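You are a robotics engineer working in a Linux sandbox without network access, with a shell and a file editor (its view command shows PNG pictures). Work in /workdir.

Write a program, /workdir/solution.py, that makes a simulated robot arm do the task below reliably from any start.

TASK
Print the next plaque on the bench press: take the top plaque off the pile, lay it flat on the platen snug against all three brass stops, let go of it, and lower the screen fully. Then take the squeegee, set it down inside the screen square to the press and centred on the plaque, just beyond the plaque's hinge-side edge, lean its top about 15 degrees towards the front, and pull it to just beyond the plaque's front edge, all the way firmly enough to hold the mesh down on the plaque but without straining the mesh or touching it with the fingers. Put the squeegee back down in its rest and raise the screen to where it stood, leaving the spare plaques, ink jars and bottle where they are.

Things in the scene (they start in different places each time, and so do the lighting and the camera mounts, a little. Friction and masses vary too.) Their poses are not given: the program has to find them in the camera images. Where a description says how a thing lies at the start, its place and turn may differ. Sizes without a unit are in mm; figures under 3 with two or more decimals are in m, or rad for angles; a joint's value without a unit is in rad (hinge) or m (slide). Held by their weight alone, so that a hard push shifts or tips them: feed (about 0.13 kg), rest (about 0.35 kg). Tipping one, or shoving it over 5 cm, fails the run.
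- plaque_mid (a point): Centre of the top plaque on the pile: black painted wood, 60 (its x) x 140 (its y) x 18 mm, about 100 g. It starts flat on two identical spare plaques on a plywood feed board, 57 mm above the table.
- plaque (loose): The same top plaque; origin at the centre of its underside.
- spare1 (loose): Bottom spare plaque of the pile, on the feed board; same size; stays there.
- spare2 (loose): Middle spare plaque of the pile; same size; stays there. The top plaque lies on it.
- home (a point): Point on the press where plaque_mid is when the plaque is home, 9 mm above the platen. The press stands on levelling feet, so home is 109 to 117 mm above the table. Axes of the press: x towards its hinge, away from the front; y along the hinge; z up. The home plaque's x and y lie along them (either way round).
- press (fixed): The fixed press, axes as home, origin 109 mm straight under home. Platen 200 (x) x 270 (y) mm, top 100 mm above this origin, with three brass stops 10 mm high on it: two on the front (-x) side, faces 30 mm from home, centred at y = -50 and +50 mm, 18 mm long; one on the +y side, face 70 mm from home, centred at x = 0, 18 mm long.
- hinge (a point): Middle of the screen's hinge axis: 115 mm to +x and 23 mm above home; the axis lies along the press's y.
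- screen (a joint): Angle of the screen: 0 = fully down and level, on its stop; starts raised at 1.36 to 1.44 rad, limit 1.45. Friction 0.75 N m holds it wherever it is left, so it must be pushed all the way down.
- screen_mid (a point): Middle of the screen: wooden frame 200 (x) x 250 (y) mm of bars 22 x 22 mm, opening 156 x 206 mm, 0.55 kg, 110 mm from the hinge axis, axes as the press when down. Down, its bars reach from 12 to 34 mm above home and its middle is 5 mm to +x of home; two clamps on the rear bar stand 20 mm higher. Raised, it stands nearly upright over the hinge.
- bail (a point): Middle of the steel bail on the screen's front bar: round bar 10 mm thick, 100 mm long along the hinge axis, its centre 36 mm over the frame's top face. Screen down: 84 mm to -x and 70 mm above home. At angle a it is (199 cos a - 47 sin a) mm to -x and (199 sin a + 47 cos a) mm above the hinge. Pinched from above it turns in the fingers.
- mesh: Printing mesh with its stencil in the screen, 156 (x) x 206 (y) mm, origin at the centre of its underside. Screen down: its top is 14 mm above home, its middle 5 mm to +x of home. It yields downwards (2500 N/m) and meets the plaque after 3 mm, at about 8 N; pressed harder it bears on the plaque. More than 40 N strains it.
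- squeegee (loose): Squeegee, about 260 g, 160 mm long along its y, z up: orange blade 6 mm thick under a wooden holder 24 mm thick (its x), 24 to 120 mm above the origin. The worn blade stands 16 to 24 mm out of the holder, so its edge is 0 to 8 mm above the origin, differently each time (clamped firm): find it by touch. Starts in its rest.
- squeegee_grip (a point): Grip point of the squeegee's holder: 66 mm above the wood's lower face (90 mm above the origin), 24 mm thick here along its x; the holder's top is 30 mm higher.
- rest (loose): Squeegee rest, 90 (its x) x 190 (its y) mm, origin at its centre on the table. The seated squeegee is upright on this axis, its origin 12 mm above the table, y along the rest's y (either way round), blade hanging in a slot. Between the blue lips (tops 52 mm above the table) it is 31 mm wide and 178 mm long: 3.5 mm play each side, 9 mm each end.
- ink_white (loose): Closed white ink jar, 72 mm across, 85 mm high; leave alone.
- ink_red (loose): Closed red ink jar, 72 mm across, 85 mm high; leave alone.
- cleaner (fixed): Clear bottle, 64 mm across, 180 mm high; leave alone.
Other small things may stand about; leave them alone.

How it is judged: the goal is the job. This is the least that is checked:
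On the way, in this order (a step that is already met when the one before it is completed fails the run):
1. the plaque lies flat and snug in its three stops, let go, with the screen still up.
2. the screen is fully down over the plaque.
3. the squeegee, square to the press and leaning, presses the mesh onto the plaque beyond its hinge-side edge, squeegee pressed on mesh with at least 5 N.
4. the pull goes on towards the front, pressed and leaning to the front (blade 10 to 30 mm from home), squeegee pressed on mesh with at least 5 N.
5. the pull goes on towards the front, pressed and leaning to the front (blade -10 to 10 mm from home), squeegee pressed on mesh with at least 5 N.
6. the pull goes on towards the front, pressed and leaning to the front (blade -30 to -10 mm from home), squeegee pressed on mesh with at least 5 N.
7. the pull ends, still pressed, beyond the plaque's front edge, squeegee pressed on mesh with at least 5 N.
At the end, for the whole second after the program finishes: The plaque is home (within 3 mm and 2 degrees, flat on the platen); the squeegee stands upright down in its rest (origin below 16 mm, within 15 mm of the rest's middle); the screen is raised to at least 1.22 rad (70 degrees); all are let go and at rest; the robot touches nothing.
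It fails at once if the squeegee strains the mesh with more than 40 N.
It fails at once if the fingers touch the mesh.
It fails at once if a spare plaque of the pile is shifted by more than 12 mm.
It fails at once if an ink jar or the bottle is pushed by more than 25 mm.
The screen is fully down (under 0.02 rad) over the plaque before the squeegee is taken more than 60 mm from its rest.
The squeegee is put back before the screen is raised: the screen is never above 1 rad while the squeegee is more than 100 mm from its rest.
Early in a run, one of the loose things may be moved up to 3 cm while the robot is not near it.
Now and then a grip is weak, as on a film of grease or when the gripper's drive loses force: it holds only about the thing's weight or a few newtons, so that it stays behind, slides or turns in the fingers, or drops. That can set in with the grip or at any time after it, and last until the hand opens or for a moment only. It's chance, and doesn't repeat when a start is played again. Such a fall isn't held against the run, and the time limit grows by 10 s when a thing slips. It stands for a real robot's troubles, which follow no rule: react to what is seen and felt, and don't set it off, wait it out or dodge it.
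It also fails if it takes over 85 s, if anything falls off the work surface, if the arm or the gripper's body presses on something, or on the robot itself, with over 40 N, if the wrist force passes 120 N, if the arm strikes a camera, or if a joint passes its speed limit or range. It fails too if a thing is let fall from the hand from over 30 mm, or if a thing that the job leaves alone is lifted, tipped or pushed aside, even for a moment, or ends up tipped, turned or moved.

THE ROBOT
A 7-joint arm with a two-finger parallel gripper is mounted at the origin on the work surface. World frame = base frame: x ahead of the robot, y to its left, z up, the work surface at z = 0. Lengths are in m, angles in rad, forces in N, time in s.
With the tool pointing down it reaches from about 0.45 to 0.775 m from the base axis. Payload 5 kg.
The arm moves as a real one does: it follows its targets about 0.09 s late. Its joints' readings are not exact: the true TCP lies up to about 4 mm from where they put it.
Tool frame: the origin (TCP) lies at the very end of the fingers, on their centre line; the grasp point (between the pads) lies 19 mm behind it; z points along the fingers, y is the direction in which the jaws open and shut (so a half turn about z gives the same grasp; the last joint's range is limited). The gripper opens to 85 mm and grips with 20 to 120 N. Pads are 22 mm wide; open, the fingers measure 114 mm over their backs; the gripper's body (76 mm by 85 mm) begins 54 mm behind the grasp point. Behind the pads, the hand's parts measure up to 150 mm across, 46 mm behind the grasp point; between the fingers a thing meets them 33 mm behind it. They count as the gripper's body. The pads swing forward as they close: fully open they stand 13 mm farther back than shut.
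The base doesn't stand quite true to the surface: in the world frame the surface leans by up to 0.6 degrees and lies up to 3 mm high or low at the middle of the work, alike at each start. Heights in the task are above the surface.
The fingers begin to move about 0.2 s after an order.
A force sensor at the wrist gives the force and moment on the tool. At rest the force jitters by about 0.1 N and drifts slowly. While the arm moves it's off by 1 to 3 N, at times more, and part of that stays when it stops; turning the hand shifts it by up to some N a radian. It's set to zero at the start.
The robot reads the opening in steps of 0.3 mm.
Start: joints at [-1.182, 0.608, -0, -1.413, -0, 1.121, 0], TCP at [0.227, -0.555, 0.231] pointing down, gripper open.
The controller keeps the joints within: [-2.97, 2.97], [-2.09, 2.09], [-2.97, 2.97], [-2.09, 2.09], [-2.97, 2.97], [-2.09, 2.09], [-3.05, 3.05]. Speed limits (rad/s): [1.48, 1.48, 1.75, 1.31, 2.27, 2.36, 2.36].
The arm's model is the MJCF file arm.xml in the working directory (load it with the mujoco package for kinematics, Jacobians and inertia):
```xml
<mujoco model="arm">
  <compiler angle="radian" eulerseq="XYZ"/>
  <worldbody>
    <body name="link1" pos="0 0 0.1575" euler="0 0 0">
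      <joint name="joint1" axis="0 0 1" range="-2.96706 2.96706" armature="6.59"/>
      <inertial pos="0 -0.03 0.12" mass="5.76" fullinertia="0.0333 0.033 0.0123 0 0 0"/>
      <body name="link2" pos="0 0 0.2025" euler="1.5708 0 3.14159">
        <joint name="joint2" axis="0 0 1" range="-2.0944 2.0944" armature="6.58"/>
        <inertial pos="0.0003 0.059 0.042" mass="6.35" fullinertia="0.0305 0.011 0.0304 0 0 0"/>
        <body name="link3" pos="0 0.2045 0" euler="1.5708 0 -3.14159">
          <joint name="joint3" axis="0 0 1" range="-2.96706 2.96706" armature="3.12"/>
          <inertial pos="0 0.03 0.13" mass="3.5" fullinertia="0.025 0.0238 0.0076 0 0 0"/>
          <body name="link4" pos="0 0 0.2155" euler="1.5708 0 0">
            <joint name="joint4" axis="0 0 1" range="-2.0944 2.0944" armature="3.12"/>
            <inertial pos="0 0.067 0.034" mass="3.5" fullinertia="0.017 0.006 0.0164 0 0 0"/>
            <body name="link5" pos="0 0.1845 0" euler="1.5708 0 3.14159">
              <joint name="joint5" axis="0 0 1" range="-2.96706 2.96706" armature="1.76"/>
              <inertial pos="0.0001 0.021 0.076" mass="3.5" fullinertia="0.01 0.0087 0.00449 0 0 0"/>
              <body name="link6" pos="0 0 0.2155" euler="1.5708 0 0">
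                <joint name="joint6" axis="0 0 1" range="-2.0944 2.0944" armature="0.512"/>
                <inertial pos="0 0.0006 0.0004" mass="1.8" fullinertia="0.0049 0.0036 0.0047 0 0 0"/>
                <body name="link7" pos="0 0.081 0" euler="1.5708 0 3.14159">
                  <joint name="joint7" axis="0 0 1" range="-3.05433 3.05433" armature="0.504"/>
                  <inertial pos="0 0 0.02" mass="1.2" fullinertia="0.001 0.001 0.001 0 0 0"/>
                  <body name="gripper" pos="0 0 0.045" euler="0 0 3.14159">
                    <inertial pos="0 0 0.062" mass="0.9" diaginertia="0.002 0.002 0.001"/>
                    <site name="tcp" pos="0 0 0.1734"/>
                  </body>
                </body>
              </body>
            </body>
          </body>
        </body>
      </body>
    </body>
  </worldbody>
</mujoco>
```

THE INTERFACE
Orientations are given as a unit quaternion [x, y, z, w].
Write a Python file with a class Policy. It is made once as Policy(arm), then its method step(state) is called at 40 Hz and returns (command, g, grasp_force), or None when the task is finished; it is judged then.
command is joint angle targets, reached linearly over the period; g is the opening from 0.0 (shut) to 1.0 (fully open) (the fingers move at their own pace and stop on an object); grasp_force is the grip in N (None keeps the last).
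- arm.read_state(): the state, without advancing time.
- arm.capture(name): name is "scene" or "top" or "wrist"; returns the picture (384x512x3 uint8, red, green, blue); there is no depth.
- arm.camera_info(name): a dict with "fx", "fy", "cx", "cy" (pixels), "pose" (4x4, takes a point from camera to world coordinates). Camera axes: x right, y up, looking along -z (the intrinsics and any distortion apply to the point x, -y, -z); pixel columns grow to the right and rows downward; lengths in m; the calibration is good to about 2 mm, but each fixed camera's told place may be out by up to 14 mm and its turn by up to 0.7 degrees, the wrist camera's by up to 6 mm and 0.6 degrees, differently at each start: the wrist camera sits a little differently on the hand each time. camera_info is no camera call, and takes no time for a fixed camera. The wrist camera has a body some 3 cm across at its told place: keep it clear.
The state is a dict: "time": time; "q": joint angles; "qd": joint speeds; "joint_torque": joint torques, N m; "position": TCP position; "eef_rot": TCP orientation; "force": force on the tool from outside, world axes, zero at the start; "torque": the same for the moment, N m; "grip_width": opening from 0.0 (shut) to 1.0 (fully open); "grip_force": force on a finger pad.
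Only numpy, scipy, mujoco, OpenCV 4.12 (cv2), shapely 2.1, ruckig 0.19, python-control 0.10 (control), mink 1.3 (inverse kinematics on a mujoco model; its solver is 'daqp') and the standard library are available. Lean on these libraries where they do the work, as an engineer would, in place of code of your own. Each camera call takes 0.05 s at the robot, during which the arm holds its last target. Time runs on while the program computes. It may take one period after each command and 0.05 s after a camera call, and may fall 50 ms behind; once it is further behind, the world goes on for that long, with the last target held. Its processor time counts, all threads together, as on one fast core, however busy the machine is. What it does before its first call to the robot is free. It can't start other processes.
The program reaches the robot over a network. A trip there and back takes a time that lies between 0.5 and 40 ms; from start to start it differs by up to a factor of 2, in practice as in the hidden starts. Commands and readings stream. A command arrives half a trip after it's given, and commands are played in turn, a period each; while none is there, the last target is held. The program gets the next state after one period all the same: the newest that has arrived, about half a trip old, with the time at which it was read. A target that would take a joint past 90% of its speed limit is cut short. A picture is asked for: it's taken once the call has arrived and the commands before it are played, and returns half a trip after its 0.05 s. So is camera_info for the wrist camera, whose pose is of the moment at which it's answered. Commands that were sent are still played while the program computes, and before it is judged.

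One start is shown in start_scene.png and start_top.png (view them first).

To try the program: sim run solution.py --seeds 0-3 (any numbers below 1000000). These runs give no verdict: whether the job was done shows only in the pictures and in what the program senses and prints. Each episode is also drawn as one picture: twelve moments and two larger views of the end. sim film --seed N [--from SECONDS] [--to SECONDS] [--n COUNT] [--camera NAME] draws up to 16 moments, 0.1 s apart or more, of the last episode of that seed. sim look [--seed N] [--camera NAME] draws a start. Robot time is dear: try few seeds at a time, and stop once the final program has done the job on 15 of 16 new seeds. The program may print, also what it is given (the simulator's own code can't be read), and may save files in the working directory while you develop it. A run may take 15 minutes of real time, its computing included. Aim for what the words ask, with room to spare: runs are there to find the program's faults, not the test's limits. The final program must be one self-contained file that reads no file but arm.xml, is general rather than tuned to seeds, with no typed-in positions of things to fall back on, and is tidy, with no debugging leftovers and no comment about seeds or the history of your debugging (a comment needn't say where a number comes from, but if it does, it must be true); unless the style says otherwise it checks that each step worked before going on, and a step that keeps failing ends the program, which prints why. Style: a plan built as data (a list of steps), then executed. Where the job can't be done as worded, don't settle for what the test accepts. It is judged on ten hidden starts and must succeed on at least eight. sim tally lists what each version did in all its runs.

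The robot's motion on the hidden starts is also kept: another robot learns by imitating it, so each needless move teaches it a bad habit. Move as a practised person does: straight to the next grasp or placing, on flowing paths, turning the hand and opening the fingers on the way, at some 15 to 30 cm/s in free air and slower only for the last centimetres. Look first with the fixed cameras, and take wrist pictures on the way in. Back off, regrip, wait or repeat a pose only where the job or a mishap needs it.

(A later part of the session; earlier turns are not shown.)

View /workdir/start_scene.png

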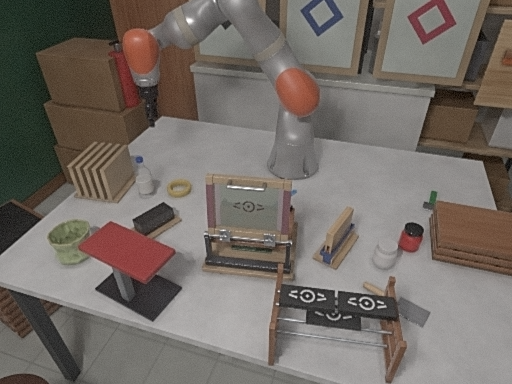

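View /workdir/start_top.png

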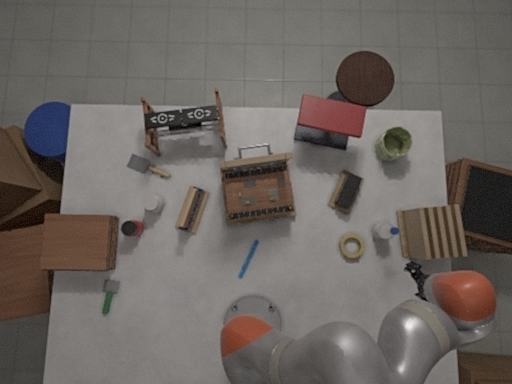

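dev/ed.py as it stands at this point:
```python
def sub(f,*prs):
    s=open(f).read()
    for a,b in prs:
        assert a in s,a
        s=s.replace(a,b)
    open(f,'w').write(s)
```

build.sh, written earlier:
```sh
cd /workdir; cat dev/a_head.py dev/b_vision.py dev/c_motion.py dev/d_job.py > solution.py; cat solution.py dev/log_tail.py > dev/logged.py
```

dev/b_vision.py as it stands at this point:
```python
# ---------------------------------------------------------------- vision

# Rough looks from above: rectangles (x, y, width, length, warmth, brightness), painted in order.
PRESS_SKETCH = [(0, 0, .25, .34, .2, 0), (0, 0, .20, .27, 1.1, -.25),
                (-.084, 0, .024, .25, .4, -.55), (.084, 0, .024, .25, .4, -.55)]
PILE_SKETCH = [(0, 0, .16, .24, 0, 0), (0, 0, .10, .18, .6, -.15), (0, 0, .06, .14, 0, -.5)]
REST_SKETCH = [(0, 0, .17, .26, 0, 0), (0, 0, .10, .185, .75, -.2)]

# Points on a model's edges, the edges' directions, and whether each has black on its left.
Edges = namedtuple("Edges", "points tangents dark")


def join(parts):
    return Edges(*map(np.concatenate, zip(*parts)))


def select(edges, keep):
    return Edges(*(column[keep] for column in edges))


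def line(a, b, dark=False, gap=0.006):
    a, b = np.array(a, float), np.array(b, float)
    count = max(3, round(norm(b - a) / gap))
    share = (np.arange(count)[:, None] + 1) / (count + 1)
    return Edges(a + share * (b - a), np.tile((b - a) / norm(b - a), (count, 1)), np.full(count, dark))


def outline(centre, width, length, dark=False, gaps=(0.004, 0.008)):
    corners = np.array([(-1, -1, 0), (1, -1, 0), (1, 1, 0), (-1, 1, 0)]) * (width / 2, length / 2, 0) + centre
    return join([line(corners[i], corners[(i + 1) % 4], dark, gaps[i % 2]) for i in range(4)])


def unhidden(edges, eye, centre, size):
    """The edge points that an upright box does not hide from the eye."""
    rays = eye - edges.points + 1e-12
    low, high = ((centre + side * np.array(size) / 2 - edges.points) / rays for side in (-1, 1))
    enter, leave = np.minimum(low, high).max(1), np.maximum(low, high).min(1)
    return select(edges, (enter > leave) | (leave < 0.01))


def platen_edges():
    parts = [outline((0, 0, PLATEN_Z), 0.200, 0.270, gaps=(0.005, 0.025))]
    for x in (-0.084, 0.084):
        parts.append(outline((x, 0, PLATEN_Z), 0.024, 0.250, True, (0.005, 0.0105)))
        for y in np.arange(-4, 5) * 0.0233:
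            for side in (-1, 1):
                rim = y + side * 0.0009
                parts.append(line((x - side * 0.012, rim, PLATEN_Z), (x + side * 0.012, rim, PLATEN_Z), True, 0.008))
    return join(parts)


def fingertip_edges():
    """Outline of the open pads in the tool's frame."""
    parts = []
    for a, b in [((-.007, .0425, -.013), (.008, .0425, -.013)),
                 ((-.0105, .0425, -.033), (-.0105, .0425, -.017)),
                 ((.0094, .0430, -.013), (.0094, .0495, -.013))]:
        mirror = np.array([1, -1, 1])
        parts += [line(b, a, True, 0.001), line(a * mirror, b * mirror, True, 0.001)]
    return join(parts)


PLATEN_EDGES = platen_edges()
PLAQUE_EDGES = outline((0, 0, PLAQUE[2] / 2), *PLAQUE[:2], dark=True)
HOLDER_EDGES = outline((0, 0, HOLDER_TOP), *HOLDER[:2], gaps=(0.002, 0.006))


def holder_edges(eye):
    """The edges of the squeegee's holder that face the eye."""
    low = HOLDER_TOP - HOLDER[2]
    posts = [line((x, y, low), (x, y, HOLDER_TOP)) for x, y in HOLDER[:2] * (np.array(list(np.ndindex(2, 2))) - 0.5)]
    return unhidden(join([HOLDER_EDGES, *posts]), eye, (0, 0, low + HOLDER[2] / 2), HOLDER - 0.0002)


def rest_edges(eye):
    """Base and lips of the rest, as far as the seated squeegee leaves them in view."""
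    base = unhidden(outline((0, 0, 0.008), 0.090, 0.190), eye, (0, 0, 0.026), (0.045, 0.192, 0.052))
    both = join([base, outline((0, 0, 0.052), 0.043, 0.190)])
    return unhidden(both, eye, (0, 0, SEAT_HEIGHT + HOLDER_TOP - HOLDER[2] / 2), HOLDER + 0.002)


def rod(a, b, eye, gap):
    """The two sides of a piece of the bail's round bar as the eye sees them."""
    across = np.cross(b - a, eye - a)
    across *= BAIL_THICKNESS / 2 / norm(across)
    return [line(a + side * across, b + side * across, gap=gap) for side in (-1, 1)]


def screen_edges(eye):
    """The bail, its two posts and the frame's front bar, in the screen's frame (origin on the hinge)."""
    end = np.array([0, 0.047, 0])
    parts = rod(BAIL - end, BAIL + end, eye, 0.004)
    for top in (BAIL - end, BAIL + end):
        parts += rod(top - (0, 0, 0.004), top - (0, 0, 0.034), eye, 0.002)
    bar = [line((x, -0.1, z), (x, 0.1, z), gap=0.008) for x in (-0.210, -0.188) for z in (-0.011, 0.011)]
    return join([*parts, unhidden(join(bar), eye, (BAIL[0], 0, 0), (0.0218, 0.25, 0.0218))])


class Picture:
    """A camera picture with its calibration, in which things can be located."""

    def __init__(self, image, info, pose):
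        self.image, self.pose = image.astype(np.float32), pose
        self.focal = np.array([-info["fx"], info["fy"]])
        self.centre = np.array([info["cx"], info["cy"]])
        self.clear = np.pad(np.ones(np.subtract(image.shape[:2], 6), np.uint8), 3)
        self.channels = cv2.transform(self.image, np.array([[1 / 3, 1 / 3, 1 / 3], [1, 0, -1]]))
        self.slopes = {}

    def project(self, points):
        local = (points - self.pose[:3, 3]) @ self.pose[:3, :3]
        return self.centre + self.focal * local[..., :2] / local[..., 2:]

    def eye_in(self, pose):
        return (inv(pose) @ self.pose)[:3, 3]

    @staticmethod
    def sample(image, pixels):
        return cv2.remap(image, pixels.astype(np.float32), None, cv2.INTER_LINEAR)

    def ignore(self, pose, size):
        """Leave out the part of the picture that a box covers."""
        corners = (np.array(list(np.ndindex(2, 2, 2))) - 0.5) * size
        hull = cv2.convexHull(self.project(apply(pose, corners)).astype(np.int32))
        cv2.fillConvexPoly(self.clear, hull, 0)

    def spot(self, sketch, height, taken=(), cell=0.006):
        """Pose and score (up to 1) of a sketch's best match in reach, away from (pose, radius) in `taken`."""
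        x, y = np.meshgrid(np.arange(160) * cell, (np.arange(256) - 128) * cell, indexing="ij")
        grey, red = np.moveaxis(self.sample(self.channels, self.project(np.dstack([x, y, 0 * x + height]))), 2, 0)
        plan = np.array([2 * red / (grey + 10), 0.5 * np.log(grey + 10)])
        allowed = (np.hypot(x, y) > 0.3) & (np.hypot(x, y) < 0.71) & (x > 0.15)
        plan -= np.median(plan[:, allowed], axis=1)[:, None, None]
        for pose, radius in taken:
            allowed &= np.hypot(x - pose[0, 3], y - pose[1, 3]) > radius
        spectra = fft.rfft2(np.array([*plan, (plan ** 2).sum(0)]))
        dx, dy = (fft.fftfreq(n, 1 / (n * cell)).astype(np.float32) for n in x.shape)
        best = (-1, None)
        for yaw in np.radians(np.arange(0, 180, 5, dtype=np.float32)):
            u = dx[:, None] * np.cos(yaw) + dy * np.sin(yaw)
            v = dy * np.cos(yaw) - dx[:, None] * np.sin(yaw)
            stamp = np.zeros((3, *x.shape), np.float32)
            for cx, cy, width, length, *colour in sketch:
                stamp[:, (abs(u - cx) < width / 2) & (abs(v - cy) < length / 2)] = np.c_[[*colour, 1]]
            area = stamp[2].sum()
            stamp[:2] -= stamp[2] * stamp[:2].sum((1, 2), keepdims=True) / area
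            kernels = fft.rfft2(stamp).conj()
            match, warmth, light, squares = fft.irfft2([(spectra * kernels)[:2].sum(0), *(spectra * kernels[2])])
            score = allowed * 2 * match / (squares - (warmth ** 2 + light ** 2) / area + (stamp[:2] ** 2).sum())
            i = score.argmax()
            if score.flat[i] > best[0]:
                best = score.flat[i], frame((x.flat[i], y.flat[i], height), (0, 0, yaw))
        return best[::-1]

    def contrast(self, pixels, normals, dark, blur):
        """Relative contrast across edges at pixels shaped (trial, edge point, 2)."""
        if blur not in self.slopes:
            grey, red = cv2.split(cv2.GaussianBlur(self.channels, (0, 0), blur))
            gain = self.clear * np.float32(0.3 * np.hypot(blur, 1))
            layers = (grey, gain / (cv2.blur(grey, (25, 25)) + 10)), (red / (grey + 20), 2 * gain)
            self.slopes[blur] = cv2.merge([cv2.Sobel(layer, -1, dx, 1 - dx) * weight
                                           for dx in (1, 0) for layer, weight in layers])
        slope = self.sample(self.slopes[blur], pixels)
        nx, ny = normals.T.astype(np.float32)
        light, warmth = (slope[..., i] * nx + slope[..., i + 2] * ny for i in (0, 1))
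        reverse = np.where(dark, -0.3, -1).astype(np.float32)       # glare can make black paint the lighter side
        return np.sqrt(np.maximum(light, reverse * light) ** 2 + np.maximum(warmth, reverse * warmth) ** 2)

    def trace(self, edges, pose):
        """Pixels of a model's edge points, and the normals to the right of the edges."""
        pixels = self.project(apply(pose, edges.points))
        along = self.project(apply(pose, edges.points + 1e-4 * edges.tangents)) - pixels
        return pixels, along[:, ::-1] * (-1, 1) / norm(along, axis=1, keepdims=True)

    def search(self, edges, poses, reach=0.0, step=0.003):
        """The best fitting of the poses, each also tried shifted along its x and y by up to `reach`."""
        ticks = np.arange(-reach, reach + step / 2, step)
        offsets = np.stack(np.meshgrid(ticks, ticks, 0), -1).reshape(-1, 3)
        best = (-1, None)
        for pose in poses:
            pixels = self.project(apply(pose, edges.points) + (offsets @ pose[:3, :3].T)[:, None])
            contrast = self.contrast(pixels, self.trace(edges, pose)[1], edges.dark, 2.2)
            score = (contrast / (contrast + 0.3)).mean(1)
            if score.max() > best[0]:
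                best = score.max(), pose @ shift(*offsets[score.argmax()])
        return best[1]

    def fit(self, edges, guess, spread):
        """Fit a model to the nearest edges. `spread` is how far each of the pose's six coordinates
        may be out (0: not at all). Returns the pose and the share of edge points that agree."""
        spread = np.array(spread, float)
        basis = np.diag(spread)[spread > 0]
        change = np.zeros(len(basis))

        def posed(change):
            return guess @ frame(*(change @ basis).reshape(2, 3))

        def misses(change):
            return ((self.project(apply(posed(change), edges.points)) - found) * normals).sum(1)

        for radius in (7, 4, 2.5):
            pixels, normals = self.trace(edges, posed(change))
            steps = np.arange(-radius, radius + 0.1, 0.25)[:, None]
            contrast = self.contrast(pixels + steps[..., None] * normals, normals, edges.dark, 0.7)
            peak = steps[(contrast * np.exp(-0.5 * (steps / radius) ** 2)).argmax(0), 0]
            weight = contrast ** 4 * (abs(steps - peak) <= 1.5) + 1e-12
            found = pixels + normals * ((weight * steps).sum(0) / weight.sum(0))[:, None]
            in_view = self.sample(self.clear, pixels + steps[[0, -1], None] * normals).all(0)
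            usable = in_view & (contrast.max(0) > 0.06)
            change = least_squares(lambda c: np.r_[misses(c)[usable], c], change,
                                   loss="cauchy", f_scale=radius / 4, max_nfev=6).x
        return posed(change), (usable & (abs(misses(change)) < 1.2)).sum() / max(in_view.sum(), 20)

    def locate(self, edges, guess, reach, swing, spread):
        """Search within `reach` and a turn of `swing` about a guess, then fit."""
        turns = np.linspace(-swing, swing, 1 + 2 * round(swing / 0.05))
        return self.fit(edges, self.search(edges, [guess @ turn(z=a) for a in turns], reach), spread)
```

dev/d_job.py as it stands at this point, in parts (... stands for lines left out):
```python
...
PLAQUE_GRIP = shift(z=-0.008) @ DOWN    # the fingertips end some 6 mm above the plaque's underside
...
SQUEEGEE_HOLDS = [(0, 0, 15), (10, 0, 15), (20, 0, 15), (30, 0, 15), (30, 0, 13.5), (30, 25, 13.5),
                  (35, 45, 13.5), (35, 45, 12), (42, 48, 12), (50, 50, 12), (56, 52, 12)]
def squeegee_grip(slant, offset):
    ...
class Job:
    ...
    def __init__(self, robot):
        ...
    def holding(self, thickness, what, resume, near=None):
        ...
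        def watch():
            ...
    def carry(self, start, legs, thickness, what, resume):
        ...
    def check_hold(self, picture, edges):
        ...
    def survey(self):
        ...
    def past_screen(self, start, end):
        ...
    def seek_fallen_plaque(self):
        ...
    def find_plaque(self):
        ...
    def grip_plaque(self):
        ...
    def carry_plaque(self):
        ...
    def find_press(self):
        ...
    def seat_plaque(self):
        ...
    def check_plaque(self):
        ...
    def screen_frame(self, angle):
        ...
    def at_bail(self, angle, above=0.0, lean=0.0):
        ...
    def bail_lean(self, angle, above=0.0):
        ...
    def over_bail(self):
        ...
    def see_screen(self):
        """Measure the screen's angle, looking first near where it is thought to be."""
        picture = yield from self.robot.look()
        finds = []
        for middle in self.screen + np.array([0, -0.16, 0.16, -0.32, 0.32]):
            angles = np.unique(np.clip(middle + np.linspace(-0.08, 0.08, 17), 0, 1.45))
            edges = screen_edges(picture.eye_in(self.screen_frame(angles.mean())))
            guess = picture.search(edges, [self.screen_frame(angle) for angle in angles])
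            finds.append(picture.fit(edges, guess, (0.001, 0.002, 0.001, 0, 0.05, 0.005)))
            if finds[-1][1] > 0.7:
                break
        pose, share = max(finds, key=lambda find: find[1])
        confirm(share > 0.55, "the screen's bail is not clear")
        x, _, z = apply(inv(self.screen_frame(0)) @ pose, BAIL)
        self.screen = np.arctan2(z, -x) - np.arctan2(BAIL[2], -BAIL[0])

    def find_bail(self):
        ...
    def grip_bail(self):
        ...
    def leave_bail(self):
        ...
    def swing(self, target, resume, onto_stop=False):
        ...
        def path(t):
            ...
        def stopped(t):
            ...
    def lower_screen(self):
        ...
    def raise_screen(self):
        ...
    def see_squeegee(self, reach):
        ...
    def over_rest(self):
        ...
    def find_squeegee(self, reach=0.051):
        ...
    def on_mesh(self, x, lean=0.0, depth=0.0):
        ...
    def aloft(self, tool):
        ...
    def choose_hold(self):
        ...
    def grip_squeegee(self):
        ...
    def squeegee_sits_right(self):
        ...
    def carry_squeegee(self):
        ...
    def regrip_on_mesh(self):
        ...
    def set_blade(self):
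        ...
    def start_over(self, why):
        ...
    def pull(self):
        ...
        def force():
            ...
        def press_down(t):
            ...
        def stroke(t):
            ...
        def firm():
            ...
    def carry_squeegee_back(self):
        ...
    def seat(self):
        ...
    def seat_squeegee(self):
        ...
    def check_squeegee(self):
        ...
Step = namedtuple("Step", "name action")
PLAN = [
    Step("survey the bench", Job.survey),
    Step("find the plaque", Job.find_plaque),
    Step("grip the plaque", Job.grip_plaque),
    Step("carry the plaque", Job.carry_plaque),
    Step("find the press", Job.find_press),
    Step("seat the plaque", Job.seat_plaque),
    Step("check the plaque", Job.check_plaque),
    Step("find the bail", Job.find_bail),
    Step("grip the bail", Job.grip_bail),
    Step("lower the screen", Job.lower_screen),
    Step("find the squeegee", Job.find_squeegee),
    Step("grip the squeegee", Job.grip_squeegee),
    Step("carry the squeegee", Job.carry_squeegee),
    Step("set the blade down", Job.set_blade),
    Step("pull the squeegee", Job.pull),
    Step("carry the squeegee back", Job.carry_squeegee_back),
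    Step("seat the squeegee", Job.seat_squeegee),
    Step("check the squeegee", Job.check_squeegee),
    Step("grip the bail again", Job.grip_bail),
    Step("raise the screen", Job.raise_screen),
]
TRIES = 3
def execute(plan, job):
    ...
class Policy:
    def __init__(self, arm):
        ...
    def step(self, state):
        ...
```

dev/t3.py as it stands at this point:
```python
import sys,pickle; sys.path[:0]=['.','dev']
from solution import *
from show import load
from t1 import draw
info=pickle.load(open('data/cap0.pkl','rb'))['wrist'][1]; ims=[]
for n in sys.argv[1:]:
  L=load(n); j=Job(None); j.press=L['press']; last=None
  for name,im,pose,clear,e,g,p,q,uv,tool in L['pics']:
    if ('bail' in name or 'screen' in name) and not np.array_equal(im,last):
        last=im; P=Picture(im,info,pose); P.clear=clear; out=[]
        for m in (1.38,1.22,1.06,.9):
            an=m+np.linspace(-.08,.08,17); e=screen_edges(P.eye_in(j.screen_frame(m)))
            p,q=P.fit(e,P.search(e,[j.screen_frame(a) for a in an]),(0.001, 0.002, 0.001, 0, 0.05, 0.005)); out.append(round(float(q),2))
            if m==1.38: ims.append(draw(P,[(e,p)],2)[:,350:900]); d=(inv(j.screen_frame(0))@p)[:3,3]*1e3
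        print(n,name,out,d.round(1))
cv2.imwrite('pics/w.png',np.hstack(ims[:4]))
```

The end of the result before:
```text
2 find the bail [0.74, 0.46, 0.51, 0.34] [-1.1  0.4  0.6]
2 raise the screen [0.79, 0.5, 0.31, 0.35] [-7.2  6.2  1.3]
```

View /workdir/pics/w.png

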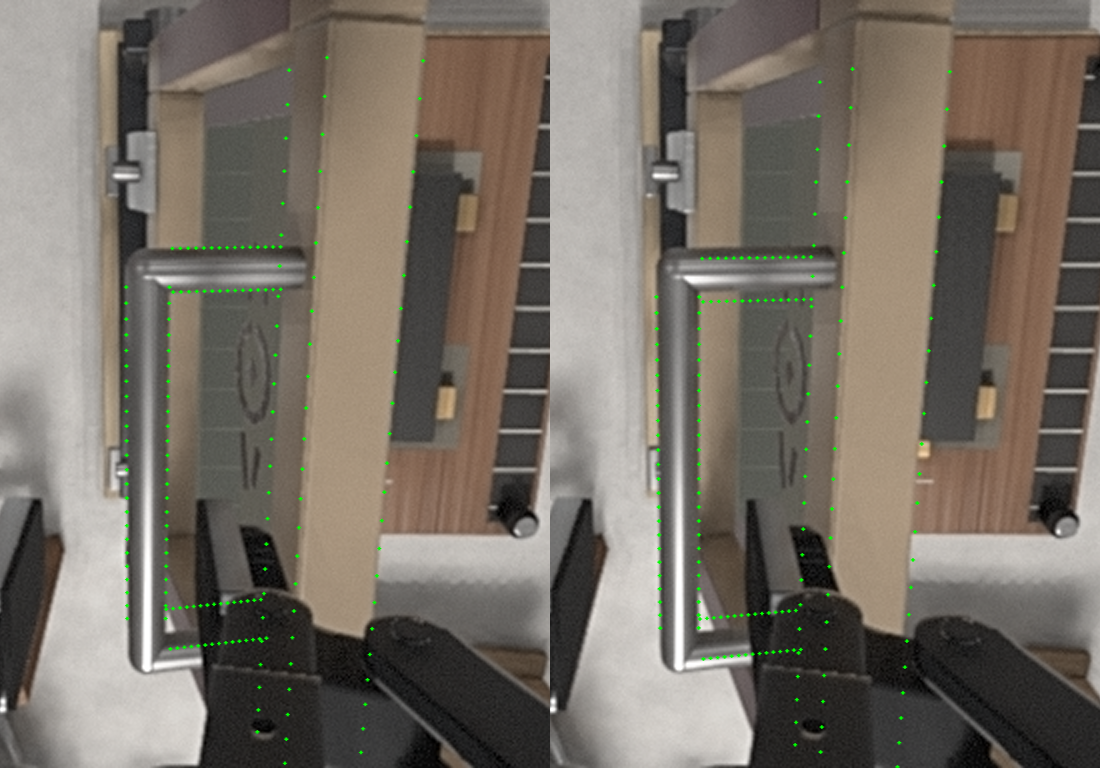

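```bash
cd /workdir; python - <<'E'
import sys; sys.path.insert(0,'dev')
from ed import sub
sub('dev/b_vision.py',("[0, 0.047, 0]","[0, 0.05, 0]"),("rod(BAIL - end, BAIL + end, eye","rod(BAIL - 0.9 * end, BAIL + 0.9 * end, eye"),
("""            change = least_squares(lambda c: np.r_[misses(c)[usable], c], change,
                                   loss="cauchy", f_scale=radius / 4, max_nfev=6).x
""","""            change = least_squares(costs, change, args=(radius / 4,), max_nfev=6).x
"""),("""        for radius in (7""","""        def costs(change, scale):
            miss = misses(change)[usable]       # Cauchy loss on the edge points, square loss on the guess
            return np.r_[np.sign(miss) * scale * np.sqrt(np.log1p((miss / scale) ** 2)), change]

        for radius in (7"""))
sub('dev/d_job.py',("for angle in angles])","for angle in angles], 0.003)"),("(0.001, 0.002, 0.001, 0, 0.05","(0.002, 0.002, 0, 0, 0.05"))
sub('dev/t3.py',("for a in an])","for a in an],.003)"),("(0.001, 0.002, 0.001, 0, 0.05","(0.002, 0.002, 0, 0, 0.05"))
E
sh dev/build.sh; python dev/t3.py 2;  sim run dev/logged.py --seeds 0,11,29
```

```text
2 find the bail [0.69, 0.46, 0.5, 0.45] [-0.1  0.4  0.6]
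2 raise the screen [0.74, 0.42, 0.36, 0.48] [ 0.   0.1 -0.1]
seed 0: ran (45.82 s, 0.6 s of it while the program computed)
  peaks (forces smoothed over 0.04 s; joint_speed as a share of its limit): {'wrist_N': 23.15, 'joint_speed': 0.73}
  printed:
    0.00 survey the bench w=84.9 scr=1.400
       fit n=76 [-4.8  2.8 -4.5] [ 0.    0.   -0.44] q=1.00
    log data/logs/4_33.pkl
    0.42 find the plaque w=84.9 scr=1.400
       fit n=66 [ 462.7 -326.4   57.8] [  -0.    -0.  -105.6] q=0.65
    2.22 grip the plaque w=84.9 scr=1.400
    3.78 carry the plaque w=58.5 scr=1.400
    6.06 find the press w=58.5 scr=1.400
       fit n=66 [ 516.2 -143.   169.3] [-1.1000e-01 -1.2300e+00  1.6987e+02] q=1.00
       fit n=326 [532.4 -87.1 107.6] [ 1.000e-02  7.000e-02 -1.219e+01] q=0.76
    6.15 seat the plaque w=58.5 scr=1.400
       touch True t=8.04 in press [ 5.  -7.7 -5.6] F=[ 0.3 -0.6  1.2]
       touch True t=8.69 in press [-0.2 -7.7 -4.9] F=[ 5.4 -1.3 -1.4]
       touch True t=9.32 in press [-0.1 -3.7 -5. ] F=[-0.9 -7.7 -0.4]
    9.62 check the plaque w=68.8 scr=1.400
       fit n=326 [533.  -86.5 103.6] [  0.27  -0.14 -12.01] q=0.91
       fit n=66 [533.  -87.1 103.7] [  0.21  -0.11 -12.26] q=0.85
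    10.62 find the bail w=74.0 scr=1.400
       fit n=181 [ 644.4 -111.7  131.3] [  8.42  81.34 -10.06] q=0.57
       fit n=181 [ 643.2 -113.3  131.5] [  7.57  71.57 -10.35] q=0.45
       fit n=181 [ 645.8 -108.1  127.4] [ 8.7  81.93 -9.79] q=0.43
       fit n=181 [ 643.9 -112.   128.4] [  6.03  56.77 -10.9 ] q=0.38
       fit n=181 [ 645.8 -108.1  127.4] [ 8.7  81.93 -9.79] q=0.43
    12.33 grip the bail w=30.1 scr=1.419
    13.53 lower the screen w=8.8 scr=1.419
    16.73 find the squeegee w=19.6 scr=0.000
       fit n=105 [360.8 347.8  -2.8] [  -0.     -0.   -109.18] q=0.90
       fit n=78 [359.6 347.2  11.9] [  -0.     -0.   -109.37] q=0.95
    19.10 grip the squeegee w=60.0 scr=0.000
    20.91 carry the squeegee w=22.2 scr=0.000
    24.06 set the blade down w=22.2 scr=0.000
       fit n=78 [571.  -93.7 141. ] [-1.0000e-01 -2.0000e-01  1.6787e+02] q=1.00
       touch True t=25.57 in press [ 39.   -0.6 106.1] F=[0.3 0.4 0.8]
       fit n=78 [570.9 -94.8 114.4] [-1.0000e-01  2.3000e-01  1.6791e+02] q=0.97
    Trying again to set the blade down: the squeegee slipped in the fingers.
    27.04 set the blade down w=22.5 scr=0.000
       fit n=78 [570.9 -94.7 128.1] [-1.100e-01  1.800e-01  1.678e+02] q=1.00
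       touch True t=28.03 in press [ 38.9  -0.  102.3] F=[-0.3 -0.   1.4]
    28.03 pull the squeegee w=22.5 scr=0.000 hold [ 0. -0. 90.] [0. 0. 0.] lean 15.0 blade 0.1
    30.93 carry the squeegee back w=22.5 scr=0.000
    34.33 seat the squeegee w=22.5 scr=0.000
       fit n=78 [362.4 346.8  78.9] [   0.85   -0.88 -108.96] q=0.80
       touch True t=36.27 in press [-258.8  388.9   -4.9] F=[ 0.2 -0.6  1.4]
    36.58 check the squeegee w=33.1 scr=0.000
       fit n=126 [360.5 347.5  -2.7] [  -0.     -0.   -109.15] q=0.85
       fit n=78 [361.3 348.6  10.9] [  -0.     -0.   -109.51] q=0.96
    37.77 grip the bail again w=60.0 scr=0.000
    40.54 raise the screen w=8.8 scr=0.000
       fit n=181 [ 645.4 -109.1  129. ] [ 8.86 81.23 -9.55] q=0.49
       fit n=181 [ 643.9 -113.2  129.3] [  7.59  71.64 -10.32] q=0.51
       fit n=181 [ 645.8 -108.2  127.4] [ 8.71 82.33 -9.8 ] q=0.45
       fit n=181 [ 646.1 -112.4  124.4] [  6.77  65.06 -10.8 ] q=0.29
       fit n=181 [ 645.8 -108.2  127.4] [ 8.71 82.33 -9.8 ] q=0.45
    Trying again to raise the screen: the screen's bail is not clear.
    43.63 raise the screen w=30.1 scr=1.419
       fit n=181 [ 645.8 -108.2  127.2] [ 8.78 81.04 -9.63] q=0.67
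       fit n=181 [ 644.  -112.9  129.3] [  7.6   71.64 -10.31] q=0.55
       fit n=181 [ 645.8 -108.   127.4] [ 8.74 82.33 -9.76] q=0.46
       fit n=181 [ 646.2 -112.2  124.1] [  6.79  64.97 -10.77] q=0.29
       fit n=181 [ 645.8 -108.   127.4] [ 8.74 82.33 -9.76] q=0.46
    Stopped: could not raise the screen: the bail slipped.
seed 11: ran (47.79 s, 0.62 s of it while the program computed)
  peaks (forces smoothed over 0.04 s; joint_speed as a share of its limit): {'wrist_N': 25.45, 'joint_speed': 0.77}
  printed:
    0.00 survey the bench w=84.9 scr=1.400
       fit n=76 [-6.3  2.7 -0.6] [0.  0.  0.3] q=1.00
    log data/logs/5_16.pkl
    0.50 find the plaque w=84.9 scr=1.400
       fit n=66 [433.9 373.   54.4] [  -0.     -0.   -121.58] q=0.74
    4.83 grip the plaque w=84.9 scr=1.400
    6.43 carry the plaque w=58.5 scr=1.400
    8.98 find the press w=58.5 scr=1.400
       fit n=66 [398.4 139.2 170.5] [ -0.47   0.02 -10.37] q=0.97
       fit n=326 [423.9  84.  111.4] [ 1.900e-01  1.000e-02 -1.102e+01] q=0.78
    9.12 seat the plaque w=58.5 scr=1.400
       touch True t=10.99 in press [ 5.  -3.6 -6.4] F=[-0.3  0.5  8.1]
       touch True t=11.44 in press [ 2.2 -3.6 -5.7] F=[ 4.6 -1.2 -1.6]
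       touch True t=12.27 in press [ 2.3  2.4 -5.8] F=[ 0.  -7.7  0.5]
    12.57 check the plaque w=67.9 scr=1.400
       fit n=326 [425.6  83.8 108.4] [ -0.2    0.04 -11.14] q=0.84
       fit n=66 [425.8  84.2 108. ] [ -0.5    0.17 -11.13] q=0.92
    13.57 find the bail w=74.0 scr=1.400
       fit n=181 [537.2  57.7 134.1] [ 7.66 78.87 -9.35] q=0.48
       fit n=181 [537.5  60.7 134.3] [ 7.4  75.55 -9.42] q=0.56
       fit n=181 [538.8  64.7 133.4] [ 8.05 83.06 -9.16] q=0.39
       fit n=181 [541.3  64.3 126.4] [  6.2   64.49 -10.07] q=0.31
       fit n=181 [538.8  64.7 133.4] [ 8.05 83.06 -9.16] q=0.39
    15.30 grip the bail w=30.1 scr=1.320
    16.60 lower the screen w=8.8 scr=1.320
    19.70 find the squeegee w=18.4 scr=0.000
       fit n=105 [ 441.  -333.6   -1.3] [  0.     0.   -89.76] q=0.99
       fit n=78 [ 444.9 -332.2   11.7] [  0.     0.   -89.18] q=0.85
    22.15 grip the squeegee w=60.0 scr=0.000
    24.52 carry the squeegee w=22.5 scr=0.000
    28.19 set the blade down w=22.5 scr=0.000
       fit n=78 [463.5  75.  148.5] [-3.000e-02 -1.200e+00  1.686e+02] q=1.00
       touch True t=29.19 in press [ 39.   -7.5 106.3] F=[-0.5  1.1  1.3]
    29.19 pull the squeegee w=22.5 scr=0.000 hold [ 0.   7.5 92. ] [30.  0. -0.] lean 15.0 blade -1.9
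    31.94 carry the squeegee back w=22.5 scr=0.000
    36.07 seat the squeegee w=22.5 scr=0.000
       fit n=78 [ 439.5 -333.6   77.6] [ -1.2    1.37 -89.01] q=0.88
       touch True t=37.62 in press [ 103.  -404.9   -4.4] F=[-1.4  0.4  1.7]
    37.92 check the squeegee w=31.9 scr=0.000
       fit n=126 [ 440.5 -333.1   -1.5] [  0.     0.   -89.68] q=1.00
       fit n=78 [ 441.5 -333.8   13.2] [  0.     0.   -89.52] q=0.97
    39.69 grip the bail again w=60.0 scr=0.000
    42.59 raise the screen w=8.8 scr=0.000
       fit n=181 [539.   66.7 133.1] [ 7.66 75.56 -9.1 ] q=0.53
       fit n=181 [540.4  64.5 128.9] [  5.98  61.49 -10.08] q=0.49
       fit n=181 [538.6  64.1 133.7] [ 7.74 80.98 -9.39] q=0.40
       fit n=181 [540.4  64.5 129. ] [  5.98  61.53 -10.07] q=0.48
       fit n=181 [538.3  59.3 129.1] [ 8.16 83.49 -9.06] q=0.30
    Trying again to raise the screen: the screen's bail is not clear.
    45.59 raise the screen w=30.1 scr=1.320
       fit n=181 [538.9  66.4 133.5] [ 7.61 75.61 -9.16] q=0.53
       fit n=181 [540.4  64.6 128.8] [  5.99  61.49 -10.05] q=0.48
       fit n=181 [538.5  64.  133.9] [ 7.74 81.01 -9.4 ] q=0.39
       fit n=181 [540.4  64.6 128.9] [  5.99  61.52 -10.06] q=0.47
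       fit n=181 [538.3  59.4 129.1] [ 8.15 83.49 -9.08] q=0.29
    Stopped: could not raise the screen: the screen's bail is not clear.
seed 29: ran (8.22 s, 0.56 s of it while the program computed)
  peaks (forces smoothed over 0.04 s; joint_speed as a share of its limit): {'wrist_N': 9.69, 'joint_speed': 0.72}
  printed:
    0.00 survey the bench w=84.9 scr=1.400
       fit n=76 [-4.8  1.5 -5.6] [ 0.    0.   -0.55] q=1.00
    log data/logs/3_df.pkl
    0.45 find the plaque w=84.9 scr=1.400
       fit n=66 [ 531.2 -300.1   54.9] [  0.     0.   -82.17] q=0.94
    2.47 grip the plaque w=84.9 scr=1.400
    4.08 carry the plaque w=58.5 scr=1.400
    6.53 find the press w=58.5 scr=1.400
       fit n=66 [395.3 -55.9 172. ] [  0.43  -1.23 174.96] q=0.97
       fit n=326 [431.  -10.8 108.9] [ -0.07   0.09 -10.19] q=0.47
    Trying again to find the press: the platen's markings are not clear.
    6.64 find the press w=58.5 scr=1.400
       fit n=66 [395.3 -55.9 172. ] [  0.42  -1.31 174.92] q=1.00
       fit n=326 [430.8 -11.  108.2] [-0.04  0.03 -9.95] q=0.48
    Stopped: could not find the press: the platen's markings are not clear.
seed 0 drawn, picture: /workdir/pics/film_19_0.png
seed 11 drawn, picture: /workdir/pics/film_19_11.png
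seed 29 drawn, picture: /workdir/pics/film_19_29.png
3 run
```

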